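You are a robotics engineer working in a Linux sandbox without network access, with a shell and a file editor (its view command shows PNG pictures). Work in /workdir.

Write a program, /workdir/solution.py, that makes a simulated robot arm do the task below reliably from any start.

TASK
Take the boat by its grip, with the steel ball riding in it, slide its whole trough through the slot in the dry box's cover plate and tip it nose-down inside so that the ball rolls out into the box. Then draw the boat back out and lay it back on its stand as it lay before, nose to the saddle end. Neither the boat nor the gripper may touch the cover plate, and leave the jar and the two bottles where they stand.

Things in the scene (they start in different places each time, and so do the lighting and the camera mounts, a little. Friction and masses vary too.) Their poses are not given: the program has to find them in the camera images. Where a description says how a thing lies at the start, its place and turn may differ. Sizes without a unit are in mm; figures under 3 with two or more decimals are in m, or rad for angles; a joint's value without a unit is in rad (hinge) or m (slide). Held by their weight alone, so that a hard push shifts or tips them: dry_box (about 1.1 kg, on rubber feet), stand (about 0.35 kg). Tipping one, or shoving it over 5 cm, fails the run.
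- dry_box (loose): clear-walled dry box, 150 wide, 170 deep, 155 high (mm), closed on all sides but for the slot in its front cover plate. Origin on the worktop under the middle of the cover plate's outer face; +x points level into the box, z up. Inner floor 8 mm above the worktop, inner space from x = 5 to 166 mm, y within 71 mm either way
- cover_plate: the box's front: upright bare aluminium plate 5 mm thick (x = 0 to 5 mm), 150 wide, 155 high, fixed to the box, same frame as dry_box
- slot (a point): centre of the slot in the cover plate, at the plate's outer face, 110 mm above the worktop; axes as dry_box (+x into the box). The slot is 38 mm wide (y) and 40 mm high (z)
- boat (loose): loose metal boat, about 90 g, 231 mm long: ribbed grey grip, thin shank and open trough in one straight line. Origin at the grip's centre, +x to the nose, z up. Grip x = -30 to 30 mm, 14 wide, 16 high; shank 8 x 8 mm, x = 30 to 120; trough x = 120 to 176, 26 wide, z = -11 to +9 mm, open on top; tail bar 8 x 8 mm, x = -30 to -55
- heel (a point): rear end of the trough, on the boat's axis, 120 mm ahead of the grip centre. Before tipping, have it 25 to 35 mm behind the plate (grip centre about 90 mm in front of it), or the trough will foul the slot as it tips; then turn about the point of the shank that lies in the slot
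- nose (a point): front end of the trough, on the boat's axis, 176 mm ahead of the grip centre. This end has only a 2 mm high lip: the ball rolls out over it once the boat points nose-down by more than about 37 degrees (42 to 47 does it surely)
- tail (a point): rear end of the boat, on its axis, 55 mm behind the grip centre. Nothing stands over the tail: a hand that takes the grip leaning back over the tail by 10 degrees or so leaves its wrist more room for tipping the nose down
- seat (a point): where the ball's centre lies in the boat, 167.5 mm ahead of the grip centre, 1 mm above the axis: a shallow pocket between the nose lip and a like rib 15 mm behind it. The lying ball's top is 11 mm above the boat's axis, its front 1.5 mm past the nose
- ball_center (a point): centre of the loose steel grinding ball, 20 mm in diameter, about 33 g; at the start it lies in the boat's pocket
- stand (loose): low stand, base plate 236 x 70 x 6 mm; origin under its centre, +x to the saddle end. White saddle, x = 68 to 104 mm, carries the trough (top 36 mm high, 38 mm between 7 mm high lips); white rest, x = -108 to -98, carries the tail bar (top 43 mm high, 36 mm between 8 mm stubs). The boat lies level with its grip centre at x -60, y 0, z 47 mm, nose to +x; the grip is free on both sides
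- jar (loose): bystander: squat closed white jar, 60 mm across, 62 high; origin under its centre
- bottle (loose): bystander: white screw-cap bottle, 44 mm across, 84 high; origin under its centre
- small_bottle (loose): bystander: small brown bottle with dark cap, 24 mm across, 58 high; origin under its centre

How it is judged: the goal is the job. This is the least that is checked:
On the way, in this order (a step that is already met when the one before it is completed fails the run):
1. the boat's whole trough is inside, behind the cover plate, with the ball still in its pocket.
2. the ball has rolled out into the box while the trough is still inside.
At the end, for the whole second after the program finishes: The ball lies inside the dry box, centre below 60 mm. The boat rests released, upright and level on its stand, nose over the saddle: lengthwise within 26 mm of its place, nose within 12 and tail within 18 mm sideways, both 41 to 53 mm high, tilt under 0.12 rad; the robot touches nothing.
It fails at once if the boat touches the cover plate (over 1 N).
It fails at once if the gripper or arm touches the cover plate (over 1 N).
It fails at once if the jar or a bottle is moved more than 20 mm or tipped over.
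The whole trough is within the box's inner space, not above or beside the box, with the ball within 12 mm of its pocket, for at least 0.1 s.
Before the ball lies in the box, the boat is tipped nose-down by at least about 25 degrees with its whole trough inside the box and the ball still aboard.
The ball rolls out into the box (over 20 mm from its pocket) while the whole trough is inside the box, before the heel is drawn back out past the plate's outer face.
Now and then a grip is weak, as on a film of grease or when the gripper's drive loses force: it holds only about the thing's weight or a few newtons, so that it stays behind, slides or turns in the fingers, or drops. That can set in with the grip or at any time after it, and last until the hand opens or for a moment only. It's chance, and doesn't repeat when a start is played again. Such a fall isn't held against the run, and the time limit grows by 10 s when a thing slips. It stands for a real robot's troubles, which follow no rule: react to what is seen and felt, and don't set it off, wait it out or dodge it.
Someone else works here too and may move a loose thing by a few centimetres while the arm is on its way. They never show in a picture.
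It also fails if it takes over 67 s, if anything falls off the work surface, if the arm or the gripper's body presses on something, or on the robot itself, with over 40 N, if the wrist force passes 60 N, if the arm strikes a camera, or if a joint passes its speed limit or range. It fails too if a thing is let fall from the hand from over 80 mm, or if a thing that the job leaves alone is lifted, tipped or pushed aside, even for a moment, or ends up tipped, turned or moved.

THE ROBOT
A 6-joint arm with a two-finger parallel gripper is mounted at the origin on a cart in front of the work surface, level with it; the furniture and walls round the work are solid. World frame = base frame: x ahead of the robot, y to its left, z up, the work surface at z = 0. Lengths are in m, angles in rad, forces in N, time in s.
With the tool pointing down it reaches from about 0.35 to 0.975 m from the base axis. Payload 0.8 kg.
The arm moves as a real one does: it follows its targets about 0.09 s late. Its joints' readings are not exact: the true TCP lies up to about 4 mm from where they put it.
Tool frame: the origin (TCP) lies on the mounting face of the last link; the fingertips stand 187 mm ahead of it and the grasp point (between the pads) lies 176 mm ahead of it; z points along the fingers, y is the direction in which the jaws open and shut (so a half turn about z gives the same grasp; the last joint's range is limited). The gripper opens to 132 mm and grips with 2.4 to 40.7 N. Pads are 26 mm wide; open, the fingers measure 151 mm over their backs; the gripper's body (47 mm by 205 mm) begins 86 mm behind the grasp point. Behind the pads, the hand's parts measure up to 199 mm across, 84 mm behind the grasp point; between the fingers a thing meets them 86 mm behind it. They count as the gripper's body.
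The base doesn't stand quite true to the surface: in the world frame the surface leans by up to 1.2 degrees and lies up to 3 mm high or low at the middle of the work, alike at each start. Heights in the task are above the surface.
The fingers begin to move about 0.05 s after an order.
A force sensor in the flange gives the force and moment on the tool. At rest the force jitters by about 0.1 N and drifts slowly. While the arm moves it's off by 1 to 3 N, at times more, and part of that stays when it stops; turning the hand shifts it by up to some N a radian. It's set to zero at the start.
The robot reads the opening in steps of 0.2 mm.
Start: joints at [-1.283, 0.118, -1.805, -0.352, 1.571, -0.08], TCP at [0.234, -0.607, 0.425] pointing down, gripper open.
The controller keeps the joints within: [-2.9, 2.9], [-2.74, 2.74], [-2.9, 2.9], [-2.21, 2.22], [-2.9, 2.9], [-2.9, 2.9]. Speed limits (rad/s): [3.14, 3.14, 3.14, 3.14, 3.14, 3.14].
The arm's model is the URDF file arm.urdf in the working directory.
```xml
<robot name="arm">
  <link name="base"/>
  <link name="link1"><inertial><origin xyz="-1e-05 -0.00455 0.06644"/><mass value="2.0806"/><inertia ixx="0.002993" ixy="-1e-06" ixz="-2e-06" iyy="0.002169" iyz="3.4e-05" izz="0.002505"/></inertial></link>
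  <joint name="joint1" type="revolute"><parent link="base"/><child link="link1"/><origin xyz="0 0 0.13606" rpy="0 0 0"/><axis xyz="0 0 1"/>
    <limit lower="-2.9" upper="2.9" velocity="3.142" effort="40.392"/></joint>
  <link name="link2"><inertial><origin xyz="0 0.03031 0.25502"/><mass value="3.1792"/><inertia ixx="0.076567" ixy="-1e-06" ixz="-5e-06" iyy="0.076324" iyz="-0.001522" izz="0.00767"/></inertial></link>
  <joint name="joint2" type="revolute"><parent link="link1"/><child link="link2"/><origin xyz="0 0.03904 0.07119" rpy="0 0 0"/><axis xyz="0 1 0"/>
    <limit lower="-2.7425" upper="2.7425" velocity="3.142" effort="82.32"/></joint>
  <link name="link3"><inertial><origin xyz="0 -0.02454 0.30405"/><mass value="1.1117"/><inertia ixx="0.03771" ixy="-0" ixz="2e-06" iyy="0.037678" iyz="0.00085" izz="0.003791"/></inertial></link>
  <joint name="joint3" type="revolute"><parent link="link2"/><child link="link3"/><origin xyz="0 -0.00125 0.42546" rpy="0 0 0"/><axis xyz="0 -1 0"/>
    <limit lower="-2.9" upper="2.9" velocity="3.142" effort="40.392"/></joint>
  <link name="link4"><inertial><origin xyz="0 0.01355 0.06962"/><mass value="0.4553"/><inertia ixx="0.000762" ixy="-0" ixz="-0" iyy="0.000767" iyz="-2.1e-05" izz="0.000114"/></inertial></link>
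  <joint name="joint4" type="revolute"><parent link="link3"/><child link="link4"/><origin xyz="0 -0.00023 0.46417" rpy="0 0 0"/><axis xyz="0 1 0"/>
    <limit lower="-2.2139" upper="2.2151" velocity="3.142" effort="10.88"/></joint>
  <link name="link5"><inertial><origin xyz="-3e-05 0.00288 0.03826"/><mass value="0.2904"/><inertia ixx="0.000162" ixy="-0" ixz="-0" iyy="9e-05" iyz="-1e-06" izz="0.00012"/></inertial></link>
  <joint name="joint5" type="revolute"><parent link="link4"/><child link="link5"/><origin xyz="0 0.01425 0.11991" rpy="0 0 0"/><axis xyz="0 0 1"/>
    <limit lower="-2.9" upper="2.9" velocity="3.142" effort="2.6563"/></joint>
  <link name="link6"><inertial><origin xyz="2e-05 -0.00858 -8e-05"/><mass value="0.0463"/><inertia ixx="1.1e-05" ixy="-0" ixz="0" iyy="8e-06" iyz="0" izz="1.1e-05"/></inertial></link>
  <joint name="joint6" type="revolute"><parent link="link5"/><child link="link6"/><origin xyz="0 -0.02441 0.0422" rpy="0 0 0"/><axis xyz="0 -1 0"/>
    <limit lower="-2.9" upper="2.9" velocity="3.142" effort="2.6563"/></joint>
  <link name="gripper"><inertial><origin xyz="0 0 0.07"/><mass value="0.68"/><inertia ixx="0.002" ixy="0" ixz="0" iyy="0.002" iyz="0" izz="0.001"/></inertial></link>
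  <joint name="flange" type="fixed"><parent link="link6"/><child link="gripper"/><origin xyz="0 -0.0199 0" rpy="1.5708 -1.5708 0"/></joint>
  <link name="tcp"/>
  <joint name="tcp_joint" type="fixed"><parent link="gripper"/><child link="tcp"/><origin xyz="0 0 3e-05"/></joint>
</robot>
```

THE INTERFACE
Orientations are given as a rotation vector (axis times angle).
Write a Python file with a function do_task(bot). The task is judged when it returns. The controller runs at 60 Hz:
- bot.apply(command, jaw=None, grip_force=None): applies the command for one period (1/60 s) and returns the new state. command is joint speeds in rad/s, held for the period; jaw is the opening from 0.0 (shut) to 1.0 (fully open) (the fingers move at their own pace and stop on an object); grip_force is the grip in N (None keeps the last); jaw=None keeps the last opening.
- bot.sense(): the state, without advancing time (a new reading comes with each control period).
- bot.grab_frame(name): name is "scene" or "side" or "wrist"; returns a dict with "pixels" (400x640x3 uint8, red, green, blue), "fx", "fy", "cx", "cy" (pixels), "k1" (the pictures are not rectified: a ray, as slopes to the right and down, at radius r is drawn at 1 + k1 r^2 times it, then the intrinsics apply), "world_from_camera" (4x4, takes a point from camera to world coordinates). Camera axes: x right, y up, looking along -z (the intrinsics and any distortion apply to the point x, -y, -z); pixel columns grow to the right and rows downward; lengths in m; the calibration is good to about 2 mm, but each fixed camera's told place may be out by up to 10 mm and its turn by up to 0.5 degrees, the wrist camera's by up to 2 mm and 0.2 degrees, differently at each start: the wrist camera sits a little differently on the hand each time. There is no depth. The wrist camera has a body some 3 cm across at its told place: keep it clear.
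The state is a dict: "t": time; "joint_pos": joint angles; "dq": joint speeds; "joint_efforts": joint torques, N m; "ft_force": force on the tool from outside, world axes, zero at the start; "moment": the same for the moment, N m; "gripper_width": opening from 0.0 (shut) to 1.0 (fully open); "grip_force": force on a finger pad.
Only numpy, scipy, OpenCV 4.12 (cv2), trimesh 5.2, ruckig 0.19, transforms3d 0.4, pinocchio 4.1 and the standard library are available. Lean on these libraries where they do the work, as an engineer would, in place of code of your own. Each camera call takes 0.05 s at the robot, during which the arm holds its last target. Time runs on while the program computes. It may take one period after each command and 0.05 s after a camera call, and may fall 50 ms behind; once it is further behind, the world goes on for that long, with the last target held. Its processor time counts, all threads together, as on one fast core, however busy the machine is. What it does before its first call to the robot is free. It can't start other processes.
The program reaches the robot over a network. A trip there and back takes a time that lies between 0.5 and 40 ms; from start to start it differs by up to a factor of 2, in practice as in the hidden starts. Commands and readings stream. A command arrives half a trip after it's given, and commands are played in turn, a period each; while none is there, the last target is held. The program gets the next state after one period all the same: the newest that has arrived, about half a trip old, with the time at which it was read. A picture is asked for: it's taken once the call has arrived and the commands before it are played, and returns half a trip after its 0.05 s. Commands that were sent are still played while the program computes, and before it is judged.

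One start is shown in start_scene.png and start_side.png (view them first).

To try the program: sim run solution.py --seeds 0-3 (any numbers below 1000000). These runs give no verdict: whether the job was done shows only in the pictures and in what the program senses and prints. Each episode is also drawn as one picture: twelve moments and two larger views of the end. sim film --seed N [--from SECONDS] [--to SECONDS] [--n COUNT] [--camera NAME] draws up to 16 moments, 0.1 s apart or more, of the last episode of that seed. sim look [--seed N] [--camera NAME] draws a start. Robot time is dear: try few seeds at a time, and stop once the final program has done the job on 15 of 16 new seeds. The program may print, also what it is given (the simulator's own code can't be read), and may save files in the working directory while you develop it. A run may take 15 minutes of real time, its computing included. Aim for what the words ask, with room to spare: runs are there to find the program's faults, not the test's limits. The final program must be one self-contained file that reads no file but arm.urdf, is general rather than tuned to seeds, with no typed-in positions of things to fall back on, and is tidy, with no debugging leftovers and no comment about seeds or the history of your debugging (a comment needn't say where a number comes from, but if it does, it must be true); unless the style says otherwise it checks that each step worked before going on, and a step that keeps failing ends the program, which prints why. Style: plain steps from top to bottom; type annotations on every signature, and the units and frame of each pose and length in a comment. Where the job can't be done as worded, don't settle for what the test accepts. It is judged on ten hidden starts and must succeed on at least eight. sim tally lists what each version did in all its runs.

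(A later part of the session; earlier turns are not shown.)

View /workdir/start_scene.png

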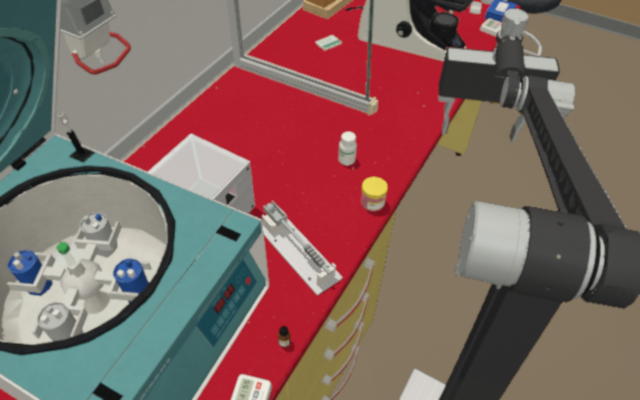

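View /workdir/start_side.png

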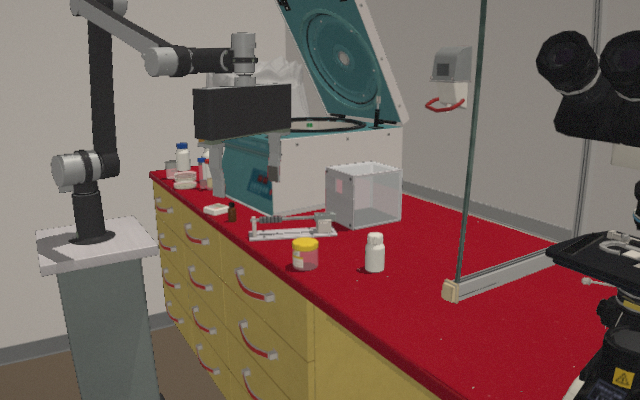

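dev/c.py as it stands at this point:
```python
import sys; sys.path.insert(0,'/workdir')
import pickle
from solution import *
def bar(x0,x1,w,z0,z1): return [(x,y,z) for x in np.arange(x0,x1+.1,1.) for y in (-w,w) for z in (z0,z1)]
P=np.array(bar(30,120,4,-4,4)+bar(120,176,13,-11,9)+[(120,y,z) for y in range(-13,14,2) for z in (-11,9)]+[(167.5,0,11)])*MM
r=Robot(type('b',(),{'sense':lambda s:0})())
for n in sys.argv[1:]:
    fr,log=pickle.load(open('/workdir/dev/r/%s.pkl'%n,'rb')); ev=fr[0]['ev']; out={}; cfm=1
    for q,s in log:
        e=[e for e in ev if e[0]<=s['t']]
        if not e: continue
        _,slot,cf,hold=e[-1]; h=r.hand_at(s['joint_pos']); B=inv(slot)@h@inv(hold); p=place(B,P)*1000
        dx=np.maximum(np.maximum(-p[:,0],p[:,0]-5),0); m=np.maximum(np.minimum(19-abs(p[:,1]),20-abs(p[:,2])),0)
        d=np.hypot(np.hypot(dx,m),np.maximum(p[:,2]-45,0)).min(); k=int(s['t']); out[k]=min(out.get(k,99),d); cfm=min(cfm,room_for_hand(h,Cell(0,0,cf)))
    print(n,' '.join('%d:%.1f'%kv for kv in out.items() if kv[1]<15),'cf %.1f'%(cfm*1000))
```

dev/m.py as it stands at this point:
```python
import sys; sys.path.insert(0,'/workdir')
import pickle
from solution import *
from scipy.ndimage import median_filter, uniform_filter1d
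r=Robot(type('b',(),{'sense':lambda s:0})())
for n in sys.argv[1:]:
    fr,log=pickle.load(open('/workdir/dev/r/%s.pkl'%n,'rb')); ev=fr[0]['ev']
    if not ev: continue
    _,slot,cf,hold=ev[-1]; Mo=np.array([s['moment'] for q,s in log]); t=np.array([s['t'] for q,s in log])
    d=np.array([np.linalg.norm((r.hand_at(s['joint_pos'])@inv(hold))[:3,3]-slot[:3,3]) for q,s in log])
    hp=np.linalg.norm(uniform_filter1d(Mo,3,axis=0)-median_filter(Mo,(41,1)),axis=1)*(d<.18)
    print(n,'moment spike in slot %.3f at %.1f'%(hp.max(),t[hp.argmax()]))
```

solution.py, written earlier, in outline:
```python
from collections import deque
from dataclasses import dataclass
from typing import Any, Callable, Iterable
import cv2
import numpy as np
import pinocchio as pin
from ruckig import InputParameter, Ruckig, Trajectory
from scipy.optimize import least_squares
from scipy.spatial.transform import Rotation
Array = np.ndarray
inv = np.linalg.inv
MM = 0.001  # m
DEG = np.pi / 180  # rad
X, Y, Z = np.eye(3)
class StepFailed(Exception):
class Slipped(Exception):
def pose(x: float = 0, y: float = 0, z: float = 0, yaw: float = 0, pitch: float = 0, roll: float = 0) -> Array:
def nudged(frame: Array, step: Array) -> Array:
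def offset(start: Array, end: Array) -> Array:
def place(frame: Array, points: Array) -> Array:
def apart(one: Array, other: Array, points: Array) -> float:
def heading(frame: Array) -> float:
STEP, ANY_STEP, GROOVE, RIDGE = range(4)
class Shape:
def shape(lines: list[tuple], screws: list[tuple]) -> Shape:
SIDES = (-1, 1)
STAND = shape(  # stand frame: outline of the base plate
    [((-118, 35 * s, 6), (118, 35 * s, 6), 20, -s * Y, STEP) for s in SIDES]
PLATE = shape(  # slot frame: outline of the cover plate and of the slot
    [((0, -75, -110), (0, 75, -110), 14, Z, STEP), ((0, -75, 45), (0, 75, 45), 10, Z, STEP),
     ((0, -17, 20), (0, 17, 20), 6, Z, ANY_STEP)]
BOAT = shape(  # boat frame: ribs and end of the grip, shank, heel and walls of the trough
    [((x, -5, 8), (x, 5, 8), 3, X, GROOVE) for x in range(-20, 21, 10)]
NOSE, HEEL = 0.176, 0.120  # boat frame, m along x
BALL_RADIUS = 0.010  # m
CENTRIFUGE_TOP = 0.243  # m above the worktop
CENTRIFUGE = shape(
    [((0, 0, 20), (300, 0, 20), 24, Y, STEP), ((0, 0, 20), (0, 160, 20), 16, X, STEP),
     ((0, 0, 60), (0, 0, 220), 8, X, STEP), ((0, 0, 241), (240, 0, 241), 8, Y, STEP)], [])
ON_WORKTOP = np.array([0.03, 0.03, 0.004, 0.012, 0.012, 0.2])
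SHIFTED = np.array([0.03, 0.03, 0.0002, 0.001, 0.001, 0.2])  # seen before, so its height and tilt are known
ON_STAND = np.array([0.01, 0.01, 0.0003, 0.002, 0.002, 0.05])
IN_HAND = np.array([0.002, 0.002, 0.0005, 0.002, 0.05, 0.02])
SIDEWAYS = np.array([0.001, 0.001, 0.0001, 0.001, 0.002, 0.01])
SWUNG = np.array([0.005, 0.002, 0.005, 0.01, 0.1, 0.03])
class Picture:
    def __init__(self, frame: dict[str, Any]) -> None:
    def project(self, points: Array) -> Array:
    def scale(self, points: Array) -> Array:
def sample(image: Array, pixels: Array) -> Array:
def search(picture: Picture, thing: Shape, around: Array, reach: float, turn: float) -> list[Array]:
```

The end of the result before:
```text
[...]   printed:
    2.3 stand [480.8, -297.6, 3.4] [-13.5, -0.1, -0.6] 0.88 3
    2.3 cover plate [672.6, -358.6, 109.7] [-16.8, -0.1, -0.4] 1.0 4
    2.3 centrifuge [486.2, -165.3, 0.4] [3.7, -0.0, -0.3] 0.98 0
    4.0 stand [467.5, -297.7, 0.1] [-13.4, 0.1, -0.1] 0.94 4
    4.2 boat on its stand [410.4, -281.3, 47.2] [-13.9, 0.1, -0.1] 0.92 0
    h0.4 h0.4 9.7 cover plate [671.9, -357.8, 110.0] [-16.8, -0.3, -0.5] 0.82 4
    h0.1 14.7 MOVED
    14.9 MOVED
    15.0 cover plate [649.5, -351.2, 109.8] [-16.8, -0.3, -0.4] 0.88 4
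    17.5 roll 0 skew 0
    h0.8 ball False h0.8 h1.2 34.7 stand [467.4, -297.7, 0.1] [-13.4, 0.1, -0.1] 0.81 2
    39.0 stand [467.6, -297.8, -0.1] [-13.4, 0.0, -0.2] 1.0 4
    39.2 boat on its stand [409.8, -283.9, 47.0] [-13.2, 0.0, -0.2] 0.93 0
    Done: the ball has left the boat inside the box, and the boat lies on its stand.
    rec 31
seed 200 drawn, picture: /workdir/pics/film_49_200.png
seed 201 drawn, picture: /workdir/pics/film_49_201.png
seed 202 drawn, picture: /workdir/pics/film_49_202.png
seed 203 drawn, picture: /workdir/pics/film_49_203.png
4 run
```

```bash
cd /workdir/dev && python3 c.py 29 30 31 32; python3 m.py 29 30 31 32
```

View /workdir/pics/film_49_200.png

```text
29 13:6.0 14:5.9 15:5.8 16:5.9 17:14.4 18:14.0 19:11.8 20:7.7 21:8.2 22:6.2 23:9.6 24:12.9 25:12.8 26:14.6 27:13.1 28:5.8 29:5.8 30:6.0 cf 21.6
30 13:8.8 14:5.9 15:5.8 16:5.9 17:14.9 18:13.5 19:13.2 20:8.1 21:7.5 22:6.2 23:8.3 24:12.7 25:12.8 26:14.7 27:14.8 28:5.8 29:5.8 30:5.9 cf 53.8
31 13:5.9 14:5.8 15:5.1 16:5.3 17:14.8 18:13.7 19:12.6 20:8.0 21:7.7 22:6.2 23:9.2 24:12.9 25:13.1 26:14.6 27:14.9 28:5.9 29:5.9 30:5.9 cf 20.1
32 26:4.2 27:3.3 28:3.1 29:3.3 30:5.6 31:11.0 32:10.9 33:11.5 34:8.5 35:5.8 36:4.6 37:6.9 38:11.2 39:10.7 40:10.8 41:12.1 42:10.9 43:3.1 44:3.1 45:3.2 cf 5.3
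29 moment spike in slot 0.038 at 25.2
30 moment spike in slot 0.041 at 25.3
31 moment spike in slot 0.065 at 25.4
32 moment spike in slot 0.045 at 39.6
```

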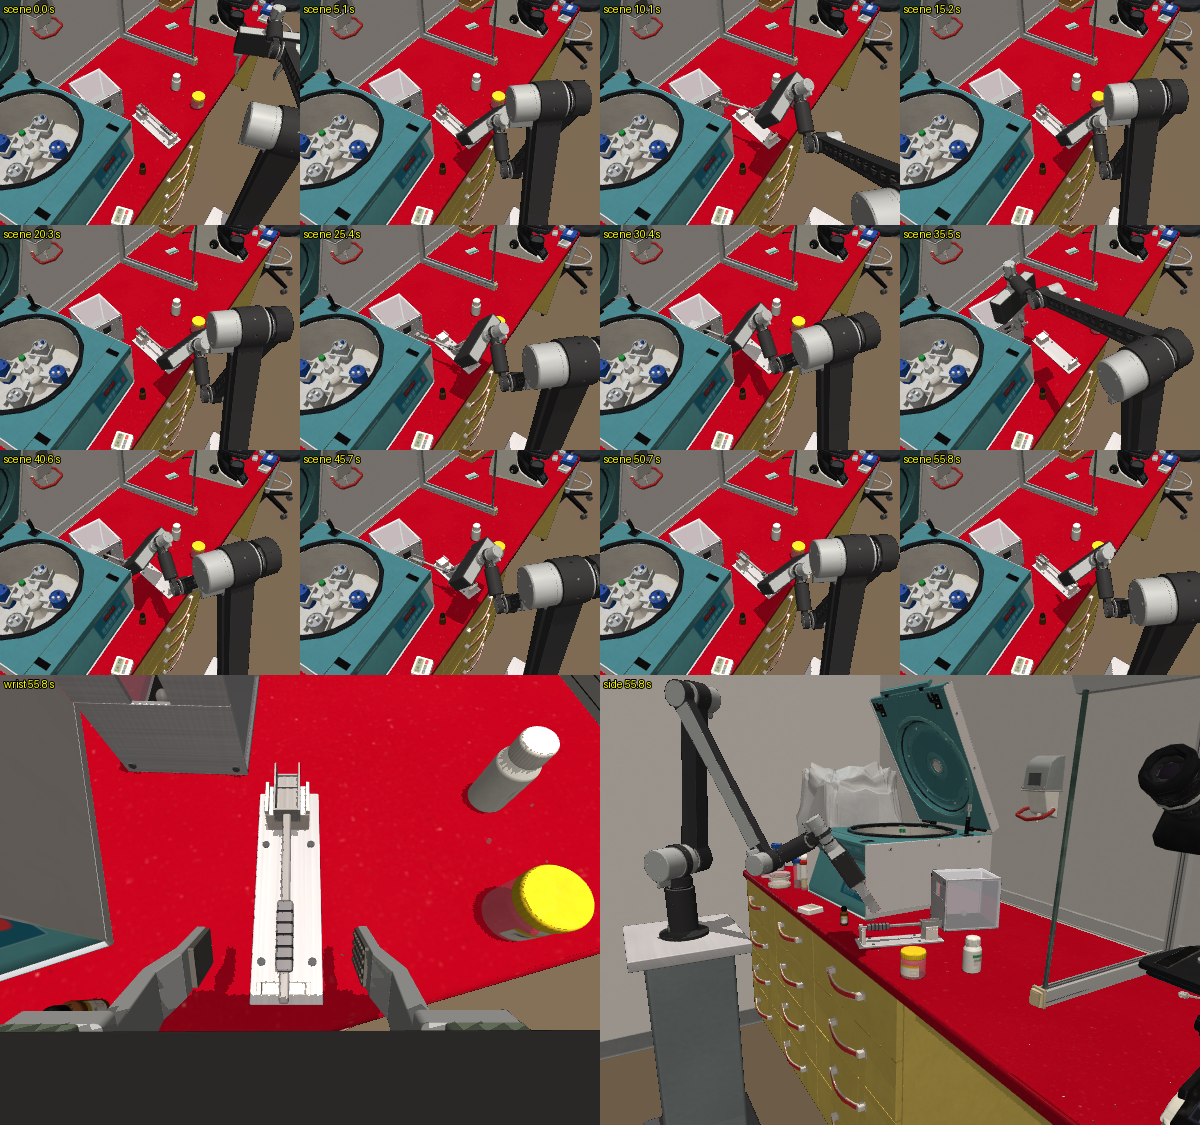

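```bash
cd /workdir && sim run dev/rec.py --seeds 204-207; cd dev; python3 c.py 33 34 35 36; python3 m.py 33 34 35 36
```

```text
seed 204: ran (40.58 s, 1.49 s of it while the program computed)
  peaks (forces smoothed over 0.04 s; joint_speed as a share of its limit): {'wrist_N': 2.02, 'joint_speed': 0.31}
  printed:
    2.2 stand [451.5, -355.1, 0.7] [-18.3, 0.1, -0.3] 0.87 2
    2.2 cover plate [684.4, -272.2, 109.7] [-16.8, -0.0, -0.5] 0.96 4
    2.2 centrifuge [483.3, -166.2, 1.7] [3.8, 0.2, -0.4] 0.98 0
    3.9 stand [457.3, -362.7, 1.5] [-18.1, 0.2, -0.2] 1.0 4
    4.1 boat on its stand [402.2, -343.9, 48.6] [-18.2, 0.2, -0.2] 0.85 0
    h0.4 h1.3 9.7 cover plate [685.5, -271.7, 109.5] [-16.8, 0.0, -0.6] 0.73 4
    h1.2 17.4 roll 0 skew 18
    h1.4 ball False h0.7 h1.3 34.8 stand [457.1, -362.7, 1.5] [-18.0, 0.2, -0.2] 0.85 2
    39.0 stand [457.3, -362.8, 1.4] [-18.1, 0.1, -0.1] 0.96 4
    39.2 boat on its stand [400.5, -344.7, 48.4] [-17.9, 0.1, -0.1] 0.82 0
    Done: the ball has left the boat inside the box, and the boat lies on its stand.
    rec 33
seed 205: ran (66.22 s, 1.77 s of it while the program computed)
  peaks (forces smoothed over 0.04 s; joint_speed as a share of its limit): {'wrist_N': 3.5, 'joint_speed': 0.3}; upsets: ['dry_box was moved 21 mm at 12.3 s']
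  printed:
    2.3 stand [470.6, -369.8, 4.3] [-23.8, -0.2, -0.1] 0.56 3
    2.3 cover plate [641.7, -422.0, 113.0] [-17.6, 0.1, -0.5] 0.98 4
    2.3 centrifuge [485.8, -165.8, 3.5] [3.6, 0.3, -0.5] 0.98 0
    4.0 stand [470.5, -369.5, 4.0] [-23.3, 0.1, -0.2] 1.0 4
    4.2 boat on its stand [416.0, -342.8, 51.1] [-23.1, 0.1, -0.2] 0.9 0
    h0.7 h0.3 9.4 cover plate [641.3, -421.3, 113.4] [-17.6, -0.1, -0.5] 0.84 4
    h0.4 12.4 MOVED
    h0.4 12.6 MOVED
    12.6 cover plate [638.4, -442.1, 113.6] [-17.7, -0.1, -0.5] 0.66 2
    h0.1 19.5 roll 0 skew 0
    h1.4 ball True h3.9 34.4 cover plate [638.6, -442.3, 113.7] [-17.6, -0.1, -0.5] 0.88 4
    h1.9 42.1 roll 0 skew 0
    h1.6 ball False h1.4 h1.8 59.5 stand [470.2, -369.3, 4.0] [-23.3, 0.1, -0.2] 0.85 2
    64.6 stand [470.5, -369.5, 4.0] [-23.4, 0.1, -0.2] 1.0 4
    64.8 boat on its stand [415.6, -348.5, 51.2] [-21.9, 0.2, -0.2] 0.94 0
    Done: the ball has left the boat inside the box, and the boat lies on its stand.
    rec 36
seed 206: ran (41.03 s, 1.46 s of it while the program computed)
  peaks (forces smoothed over 0.04 s; joint_speed as a share of its limit): {'wrist_N': 2.08, 'joint_speed': 0.35}; upsets: ['dry_box was moved 22 mm at 14.7 s']
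  printed:
    2.3 stand [477.2, -301.7, 0.9] [-0.9, 0.2, -0.4] 0.67 2
    2.3 cover plate [680.4, -355.3, 111.9] [-14.8, -0.2, -0.6] 1.0 4
    2.3 centrifuge [486.0, -165.4, 1.1] [3.9, 0.2, -0.5] 0.93 0
    4.1 stand [488.6, -311.3, 1.3] [-1.2, 0.1, -0.2] 1.0 4
    4.3 boat on its stand [429.1, -307.6, 48.3] [-0.6, 0.2, -0.2] 0.97 0
    h0.4 h1.3 9.8 cover plate [679.7, -354.8, 112.0] [-14.8, -0.3, -0.6] 0.8 4
    h1.6 14.9 MOVED
    15.1 MOVED
    15.1 cover plate [659.1, -345.1, 111.7] [-14.9, -0.3, -0.6] 0.77 4
    18.1 roll 0 skew 0
    h2.6 ball False h2.4 h2.7 35.3 stand [488.2, -311.3, 1.2] [-1.1, 0.1, -0.2] 0.83 2
    39.5 stand [488.5, -311.5, 0.9] [-1.2, 0.1, -0.4] 1.0 4
    39.7 boat on its stand [429.0, -310.6, 47.9] [-1.1, 0.1, -0.4] 0.92 0
    Done: the ball has left the boat inside the box, and the boat lies on its stand.
    rec 35
seed 207: ran (41.63 s, 1.56 s of it while the program computed)
  peaks (forces smoothed over 0.04 s; joint_speed as a share of its limit): {'wrist_N': 2.03, 'joint_speed': 0.33}; upsets: ['dry_box was moved 16 mm at 3.7 s']
  printed:
    2.5 stand [491.5, -228.2, 1.8] [-18.2, -0.3, -0.2] 0.69 3
    2.5 cover plate [659.3, -317.0, 112.7] [-10.0, -0.1, -0.4] 1.0 4
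    2.5 centrifuge [487.8, -163.1, 2.0] [3.8, 0.6, -0.3] 1.0 0
    4.1 stand [496.7, -217.9, 2.4] [-17.9, -0.3, -0.0] 1.0 4
    4.4 boat on its stand [441.0, -197.4, 49.1] [-17.4, -0.2, -0.0] 1.0 0
    h0.8 h0.5 10.1 cover plate [674.8, -315.0, 113.1] [-10.0, -0.2, -0.4] 0.86 4
    h0.6 10.9 cover plate [675.1, -314.9, 112.8] [-10.0, -0.2, -0.4] 0.84 4
    h0.6 18.6 roll 0 skew 1
    h0.8 ball False h0.8 h0.8 35.8 stand [496.3, -217.8, 2.4] [-17.8, -0.2, -0.0] 0.9 2
    40.0 stand [496.7, -217.8, 2.5] [-17.9, -0.2, 0.0] 1.0 4
    40.3 boat on its stand [439.9, -199.2, 49.2] [-17.8, -0.2, 0.0] 0.97 0
    Done: the ball has left the boat inside the box, and the boat lies on its stand.
    rec 34
seed 204 drawn, picture: /workdir/pics/film_53_204.png
seed 205 drawn, picture: /workdir/pics/film_53_205.png
seed 206 drawn, picture: /workdir/pics/film_53_206.png
seed 207 drawn, picture: /workdir/pics/film_53_207.png
4 run
33 12:14.7 13:4.1 14:4.1 15:3.9 16:4.2 17:12.3 18:12.9 19:11.9 20:6.5 21:6.4 22:4.9 23:8.0 24:12.4 25:10.8 26:12.9 27:7.2 28:4.0 29:4.0 30:4.0 cf 7.8
34 14:7.0 15:5.8 16:5.8 17:5.9 18:14.9 19:13.8 20:12.3 21:8.0 22:7.5 23:6.2 24:9.1 25:13.1 26:12.9 27:14.8 28:12.9 29:5.8 30:5.8 31:5.9 cf 15.4
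35 13:6.2 14:5.8 15:1.9 16:5.4 17:7.0 18:13.2 19:14.2 20:10.5 21:7.8 22:8.4 23:6.1 24:10.5 25:12.8 26:12.9 27:14.8 28:9.6 29:5.9 30:5.9 31:10.6 cf 19.9
36 15:6.1 16:5.9 17:5.8 18:5.9 19:14.6 20:13.6 21:12.7 22:8.0 23:6.9 24:6.2 25:9.1 26:12.7 27:12.9 28:14.7 29:14.8 30:5.8 31:5.9 32:5.9 38:5.9 39:5.9 40:5.8 41:6.4 42:13.6 43:13.5 44:10.5 45:6.8 46:7.6 47:5.5 48:9.1 49:12.8 50:12.8 51:14.6 52:13.3 53:5.8 54:5.9 55:5.9 cf 67.6
33 moment spike in slot 0.075 at 25.3
34 moment spike in slot 0.052 at 26.4
35 moment spike in slot 0.083 at 16.3
36 moment spike in slot 0.059 at 27.3
```

```bash
cd /workdir/dev && cat v.py; python3 - <<'E'
import pickle,cv2,numpy as np
fr,log=pickle.load(open('r/36.pkl','rb'))
print([(i,round(f['s']['t'],1)) for i,f in enumerate(fr)])
sel=[f for f in fr if 18.5<f['s']['t']<60 and f['name']=='wrist']
ims=[]
for f in sel[:20]:
    im=cv2.resize(f['pixels'][20:200,220:420,::-1],None,fx=1.8,fy=1.8,interpolation=cv2.INTER_CUBIC).copy()
    cv2.putText(im,'%.1f'%f['s']['t'],(5,20),0,.7,(0,255,255),2); ims.append(im)
while len(ims)%5: ims.append(ims[0]*0)
cv2.imwrite('../pics/a.png',np.vstack([np.hstack(ims[i:i+5]) for i in range(0,len(ims),5)]))
E
```

View /workdir/pics/a.png

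```text
import sys; sys.path.insert(0,'/workdir')
import pickle
from solution import *
fr,log=pickle.load(open('/workdir/dev/r/%s.pkl'%sys.argv[1],'rb'))
ims=[]
for i,f in enumerate(fr):
    im=f['pixels'][:345,130:530,::-1].copy(); cv2.putText(im,'%d %.1f'%(i,f['s']['t']),(3,340),0,.5,(0,255,255)); ims.append(im)
while len(ims)%5: ims.append(ims[0]*0)
cv2.imwrite('/workdir/pics/a.png',np.vstack([np.hstack(ims[i:i+5]) for i in range(0,len(ims),5)]))
r=Robot(type('b',(),{'sense':lambda s:0})())
t=np.array([s['t'] for q,s in log]); Q=np.array([q for q,s in log]); Yq=np.array([s['joint_pos'] for q,s in log])
Qd=np.c_[tuple(np.interp(t-.09,t,Q[:,j]) for j in range(6))]
hb=inv(hand_on_boat(36*DEG))
E=[];V=[]
for a,b in zip(Qd,Yq):
    A=r.hand_at(a)@hb@pose(x=.15); B=r.hand_at(b)@hb@pose(x=.15); E.append(offset(A,B)[:3]*1000); V.append(A[:3,3])
E=np.array(E); V=np.linalg.norm(np.gradient(np.array(V),axis=0),axis=1)*60
F=np.array([s['ft_force'] for q,s in log]); Mo=np.array([s['moment'] for q,s in log]); G=np.array([[s['grip_force'],s['gripper_width']*132] for q,s in log])
W=1800;img=np.full((1000,W,3),255,np.uint8); C=[(0,0,255),(0,160,0),(255,0,0)]
def pl(y,c,y0): cv2.polylines(img,[np.c_[t/t[-1]*W,y0-y].astype(np.int32)],False,c)
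for k in range(-5,6): pl(0*t+k*25,(225,225,225) if k else (0,0,0),150)
for k in range(int(t[-1])+1): cv2.putText(img,str(k),(int(k/t[-1]*W),995),0,.4,(0,0,0)); cv2.line(img,(int(k/t[-1]*W),0),(int(k/t[-1]*W),980),(235,235,235))
for j in range(3): pl(E[:,j]*25,C[j],150); pl(F[:,j]*15,C[j],520); pl(Mo[:,j]*250,C[j],740)
pl(V*600,(0,0,0),400); pl(G[:,0]*2,C[0],970); pl(G[:,1],C[1],970)
cv2.imwrite('/workdir/pics/b.png',img)
[(0, 0.1), (1, 1.9), (2, 3.9), (3, 5.5), (4, 6.2), (5, 7.2), (6, 9.4), (7, 10.9), (8, 10.9), (9, 11.6), (10, 12.6), (11, 13.9), (12, 13.9), (13, 14.4), (14, 15.9), (15, 17.4), (16, 19.5), (17, 28.2), (18, 29.8), (19, 33.2), (20, 34.4), (21, 35.9), (22, 35.9), (23, 36.4), (24, 38.0), (25, 39.5), (26, 42.1), (27, 51.1), (28, 52.1), (29, 56.1), (30, 58.1), (31, 59.5), (32, 59.6), (33, 64.5)]
```

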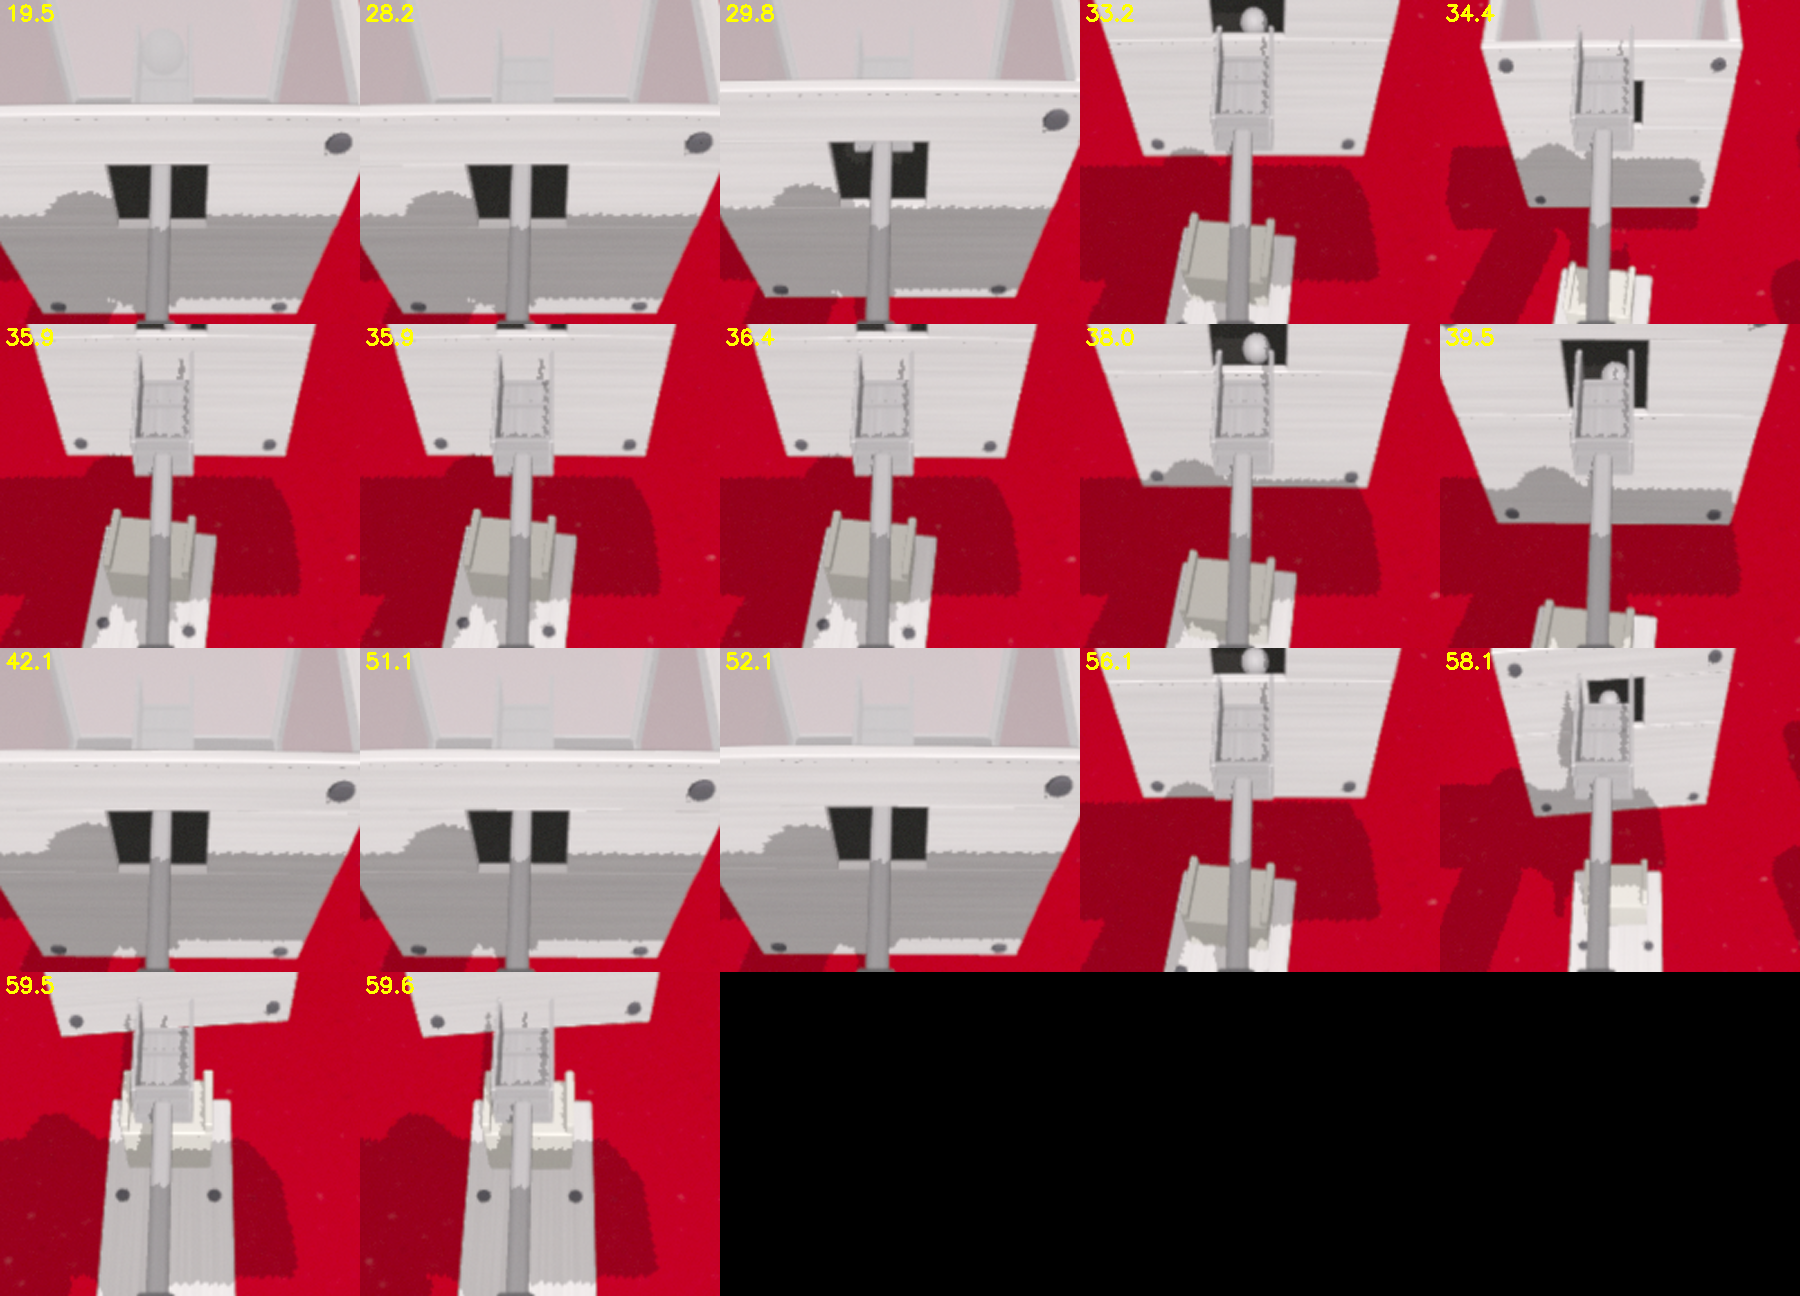

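```bash
cd /workdir && cat > dev/b1.py <<'E'
import sys; sys.path.insert(0,'/workdir')
import pickle,os
from solution import *
r=Robot(type('b',(),{'sense':lambda s:0})())
out=[]
for n in range(37):
    try: fr,log=pickle.load(open('dev/r/%d.pkl'%n,'rb'))
    except Exception as e: print(n,e); continue
    ev=fr[0].get('ev')
    if not ev: continue
    t=np.array([s['t'] for q,s in log]); H=[r.hand_at(s['joint_pos']) for q,s in log[::10]]
    tip=[tt for tt,h in zip(t[::10],H) if h[0,2]<0.02 and tt>12]
    if not tip: print(n,'no tip'); continue
    for f in fr:
        if f['name']!='wrist' or abs(f['s']['gripper_width']*132-14)>3 or f['s']['t']<5.8: continue
        tt=f['s']['t']; e=min(ev,key=lambda e:abs(e[0]-tt)); hold=e[3]
        boat=r.hand_at(f['s']['joint_pos'])@inv(hold)
        nose=place(inv(e[1])@boat,np.array([NOSE,0,0]))
        if nose[0]>-0.015: continue
        p=Picture(f); seen=fit(p,BOAT,boat,IN_HAND,4*MM)
        if seen.lines<.6 or apart(seen.frame,boat,BOAT.points)>4*MM: print(n,round(tt,1),'skip',round(seen.lines,2),round(apart(seen.frame,boat,BOAT.points)*1e3,1)); continue
        out.append((n,tt,tt<tip[0],{k:v for k,v in f.items() if k not in('ev','s')},seen.frame,boat))
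pickle.dump(out,open('dev/balls.pkl','wb')); print(len(out),sum(o[2] for o in out))
E
python3 dev/b1.py
cat > dev/b2.py <<'E'
import sys; sys.path.insert(0,'/workdir')
import pickle
from solution import *
D=pickle.load(open('dev/balls.pkl','rb'))
def feat(picture,centre):
    view = centre - picture.camera[:3, 3]
    right = np.cross(view, picture.camera[:3, 1])
    axes = np.array([axis / np.linalg.norm(axis) for axis in (right, np.cross(right, view))])
    strip = np.array([(x, y) for x in range(-3, 4) for y in range(-6, 8)]) * MM
    green = np.nan_to_num(sample(picture.green, picture.project(centre + strip @ axes)[None])[0])
    normals = np.c_[strip, np.sqrt(BALL_RADIUS**2 - (strip * strip).sum(1))] / BALL_RADIUS
    basis = np.c_[normals, np.ones(len(strip))]
    light = np.linalg.lstsq(basis, green, rcond=None)[0]
    res=abs(green - basis @ light)
    g=np.stack(np.meshgrid(np.linspace(-16,16,80),np.linspace(16,-16,80)),-1)*MM
    im=np.nan_to_num(sample(picture.rgb,picture.project(centre+g@axes)))
    return light[1],light[2],np.median(res),np.percentile(res,90),im
for lab in (True,False):
    R=[(o[0],o[1])+feat(Picture(o[3]),place(o[4],SEAT)) for o in D if o[2]==lab]
    A=np.array([r[2:6] for r in R]); print(lab,len(A)); print(np.percentile(A,[0,2,10,50,90,98,100],axis=0).round(1))
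    pos=(A[:,0]>20)&(A[:,2]<5); print('wrong',[(R[i][0],round(R[i][1],1),A[i].round(1).tolist()) for i in np.where(pos!=lab)[0]])
    ims=[r[6][...,::-1].astype(np.uint8) for r in R]
    while len(ims)%20: ims.append(ims[0]*0)
    cv2.imwrite('pics/%s.png'%'ab'[lab],np.vstack([np.hstack(ims[i:i+20]) for i in range(0,len(ims),20)]))
E
python3 dev/b2.py
```

View /workdir/pics/a.png

View /workdir/pics/b.png

```text
5 no tip
12 9.6 skip 0.97 16.1
12 9.7 skip 0.96 15.9
12 12.0 skip 0.92 15.8
13 no tip
14 35.0 skip 0.11 2.8
14 35.2 skip 0.07 1.0
15 no tip
16 no tip
20 7.2 skip 0.36 3.7
20 7.4 skip 0.36 3.8
23 7.2 skip 0.56 15.4
23 7.4 skip 0.67 15.6
32 9.6 skip 0.5 3.4
32 9.8 skip 0.51 3.4
32 12.0 skip 0.53 3.1
344 202
True 202
[[ 21.2   0.5   0.8   2.3]
 [ 22.2  11.1   0.9   2.5]
 [ 42.6  34.    1.2   3.1]
 [ 76.3  86.3   2.2   5.6]
 [ 95.3 111.1   3.2   7.6]
 [100.5 131.8   3.8   8.8]
 [103.3 137.7   3.9   9.8]]
wrong []
False 142
[[-240.7 -486.7    1.4    5.4]
 [-221.4 -250.9    2.7    6.9]
 [-191.2 -204.4    3.8   15.4]
 [ -58.4 -114.4    8.    27.9]
 [ -13.9  -41.    18.3   55.1]
 [  20.5   36.7   22.7   68.1]
 [  59.8  102.9   46.    74.8]]
wrong [(36, 33.2, [23.9, -46.2, 3.2, 7.2])]
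```

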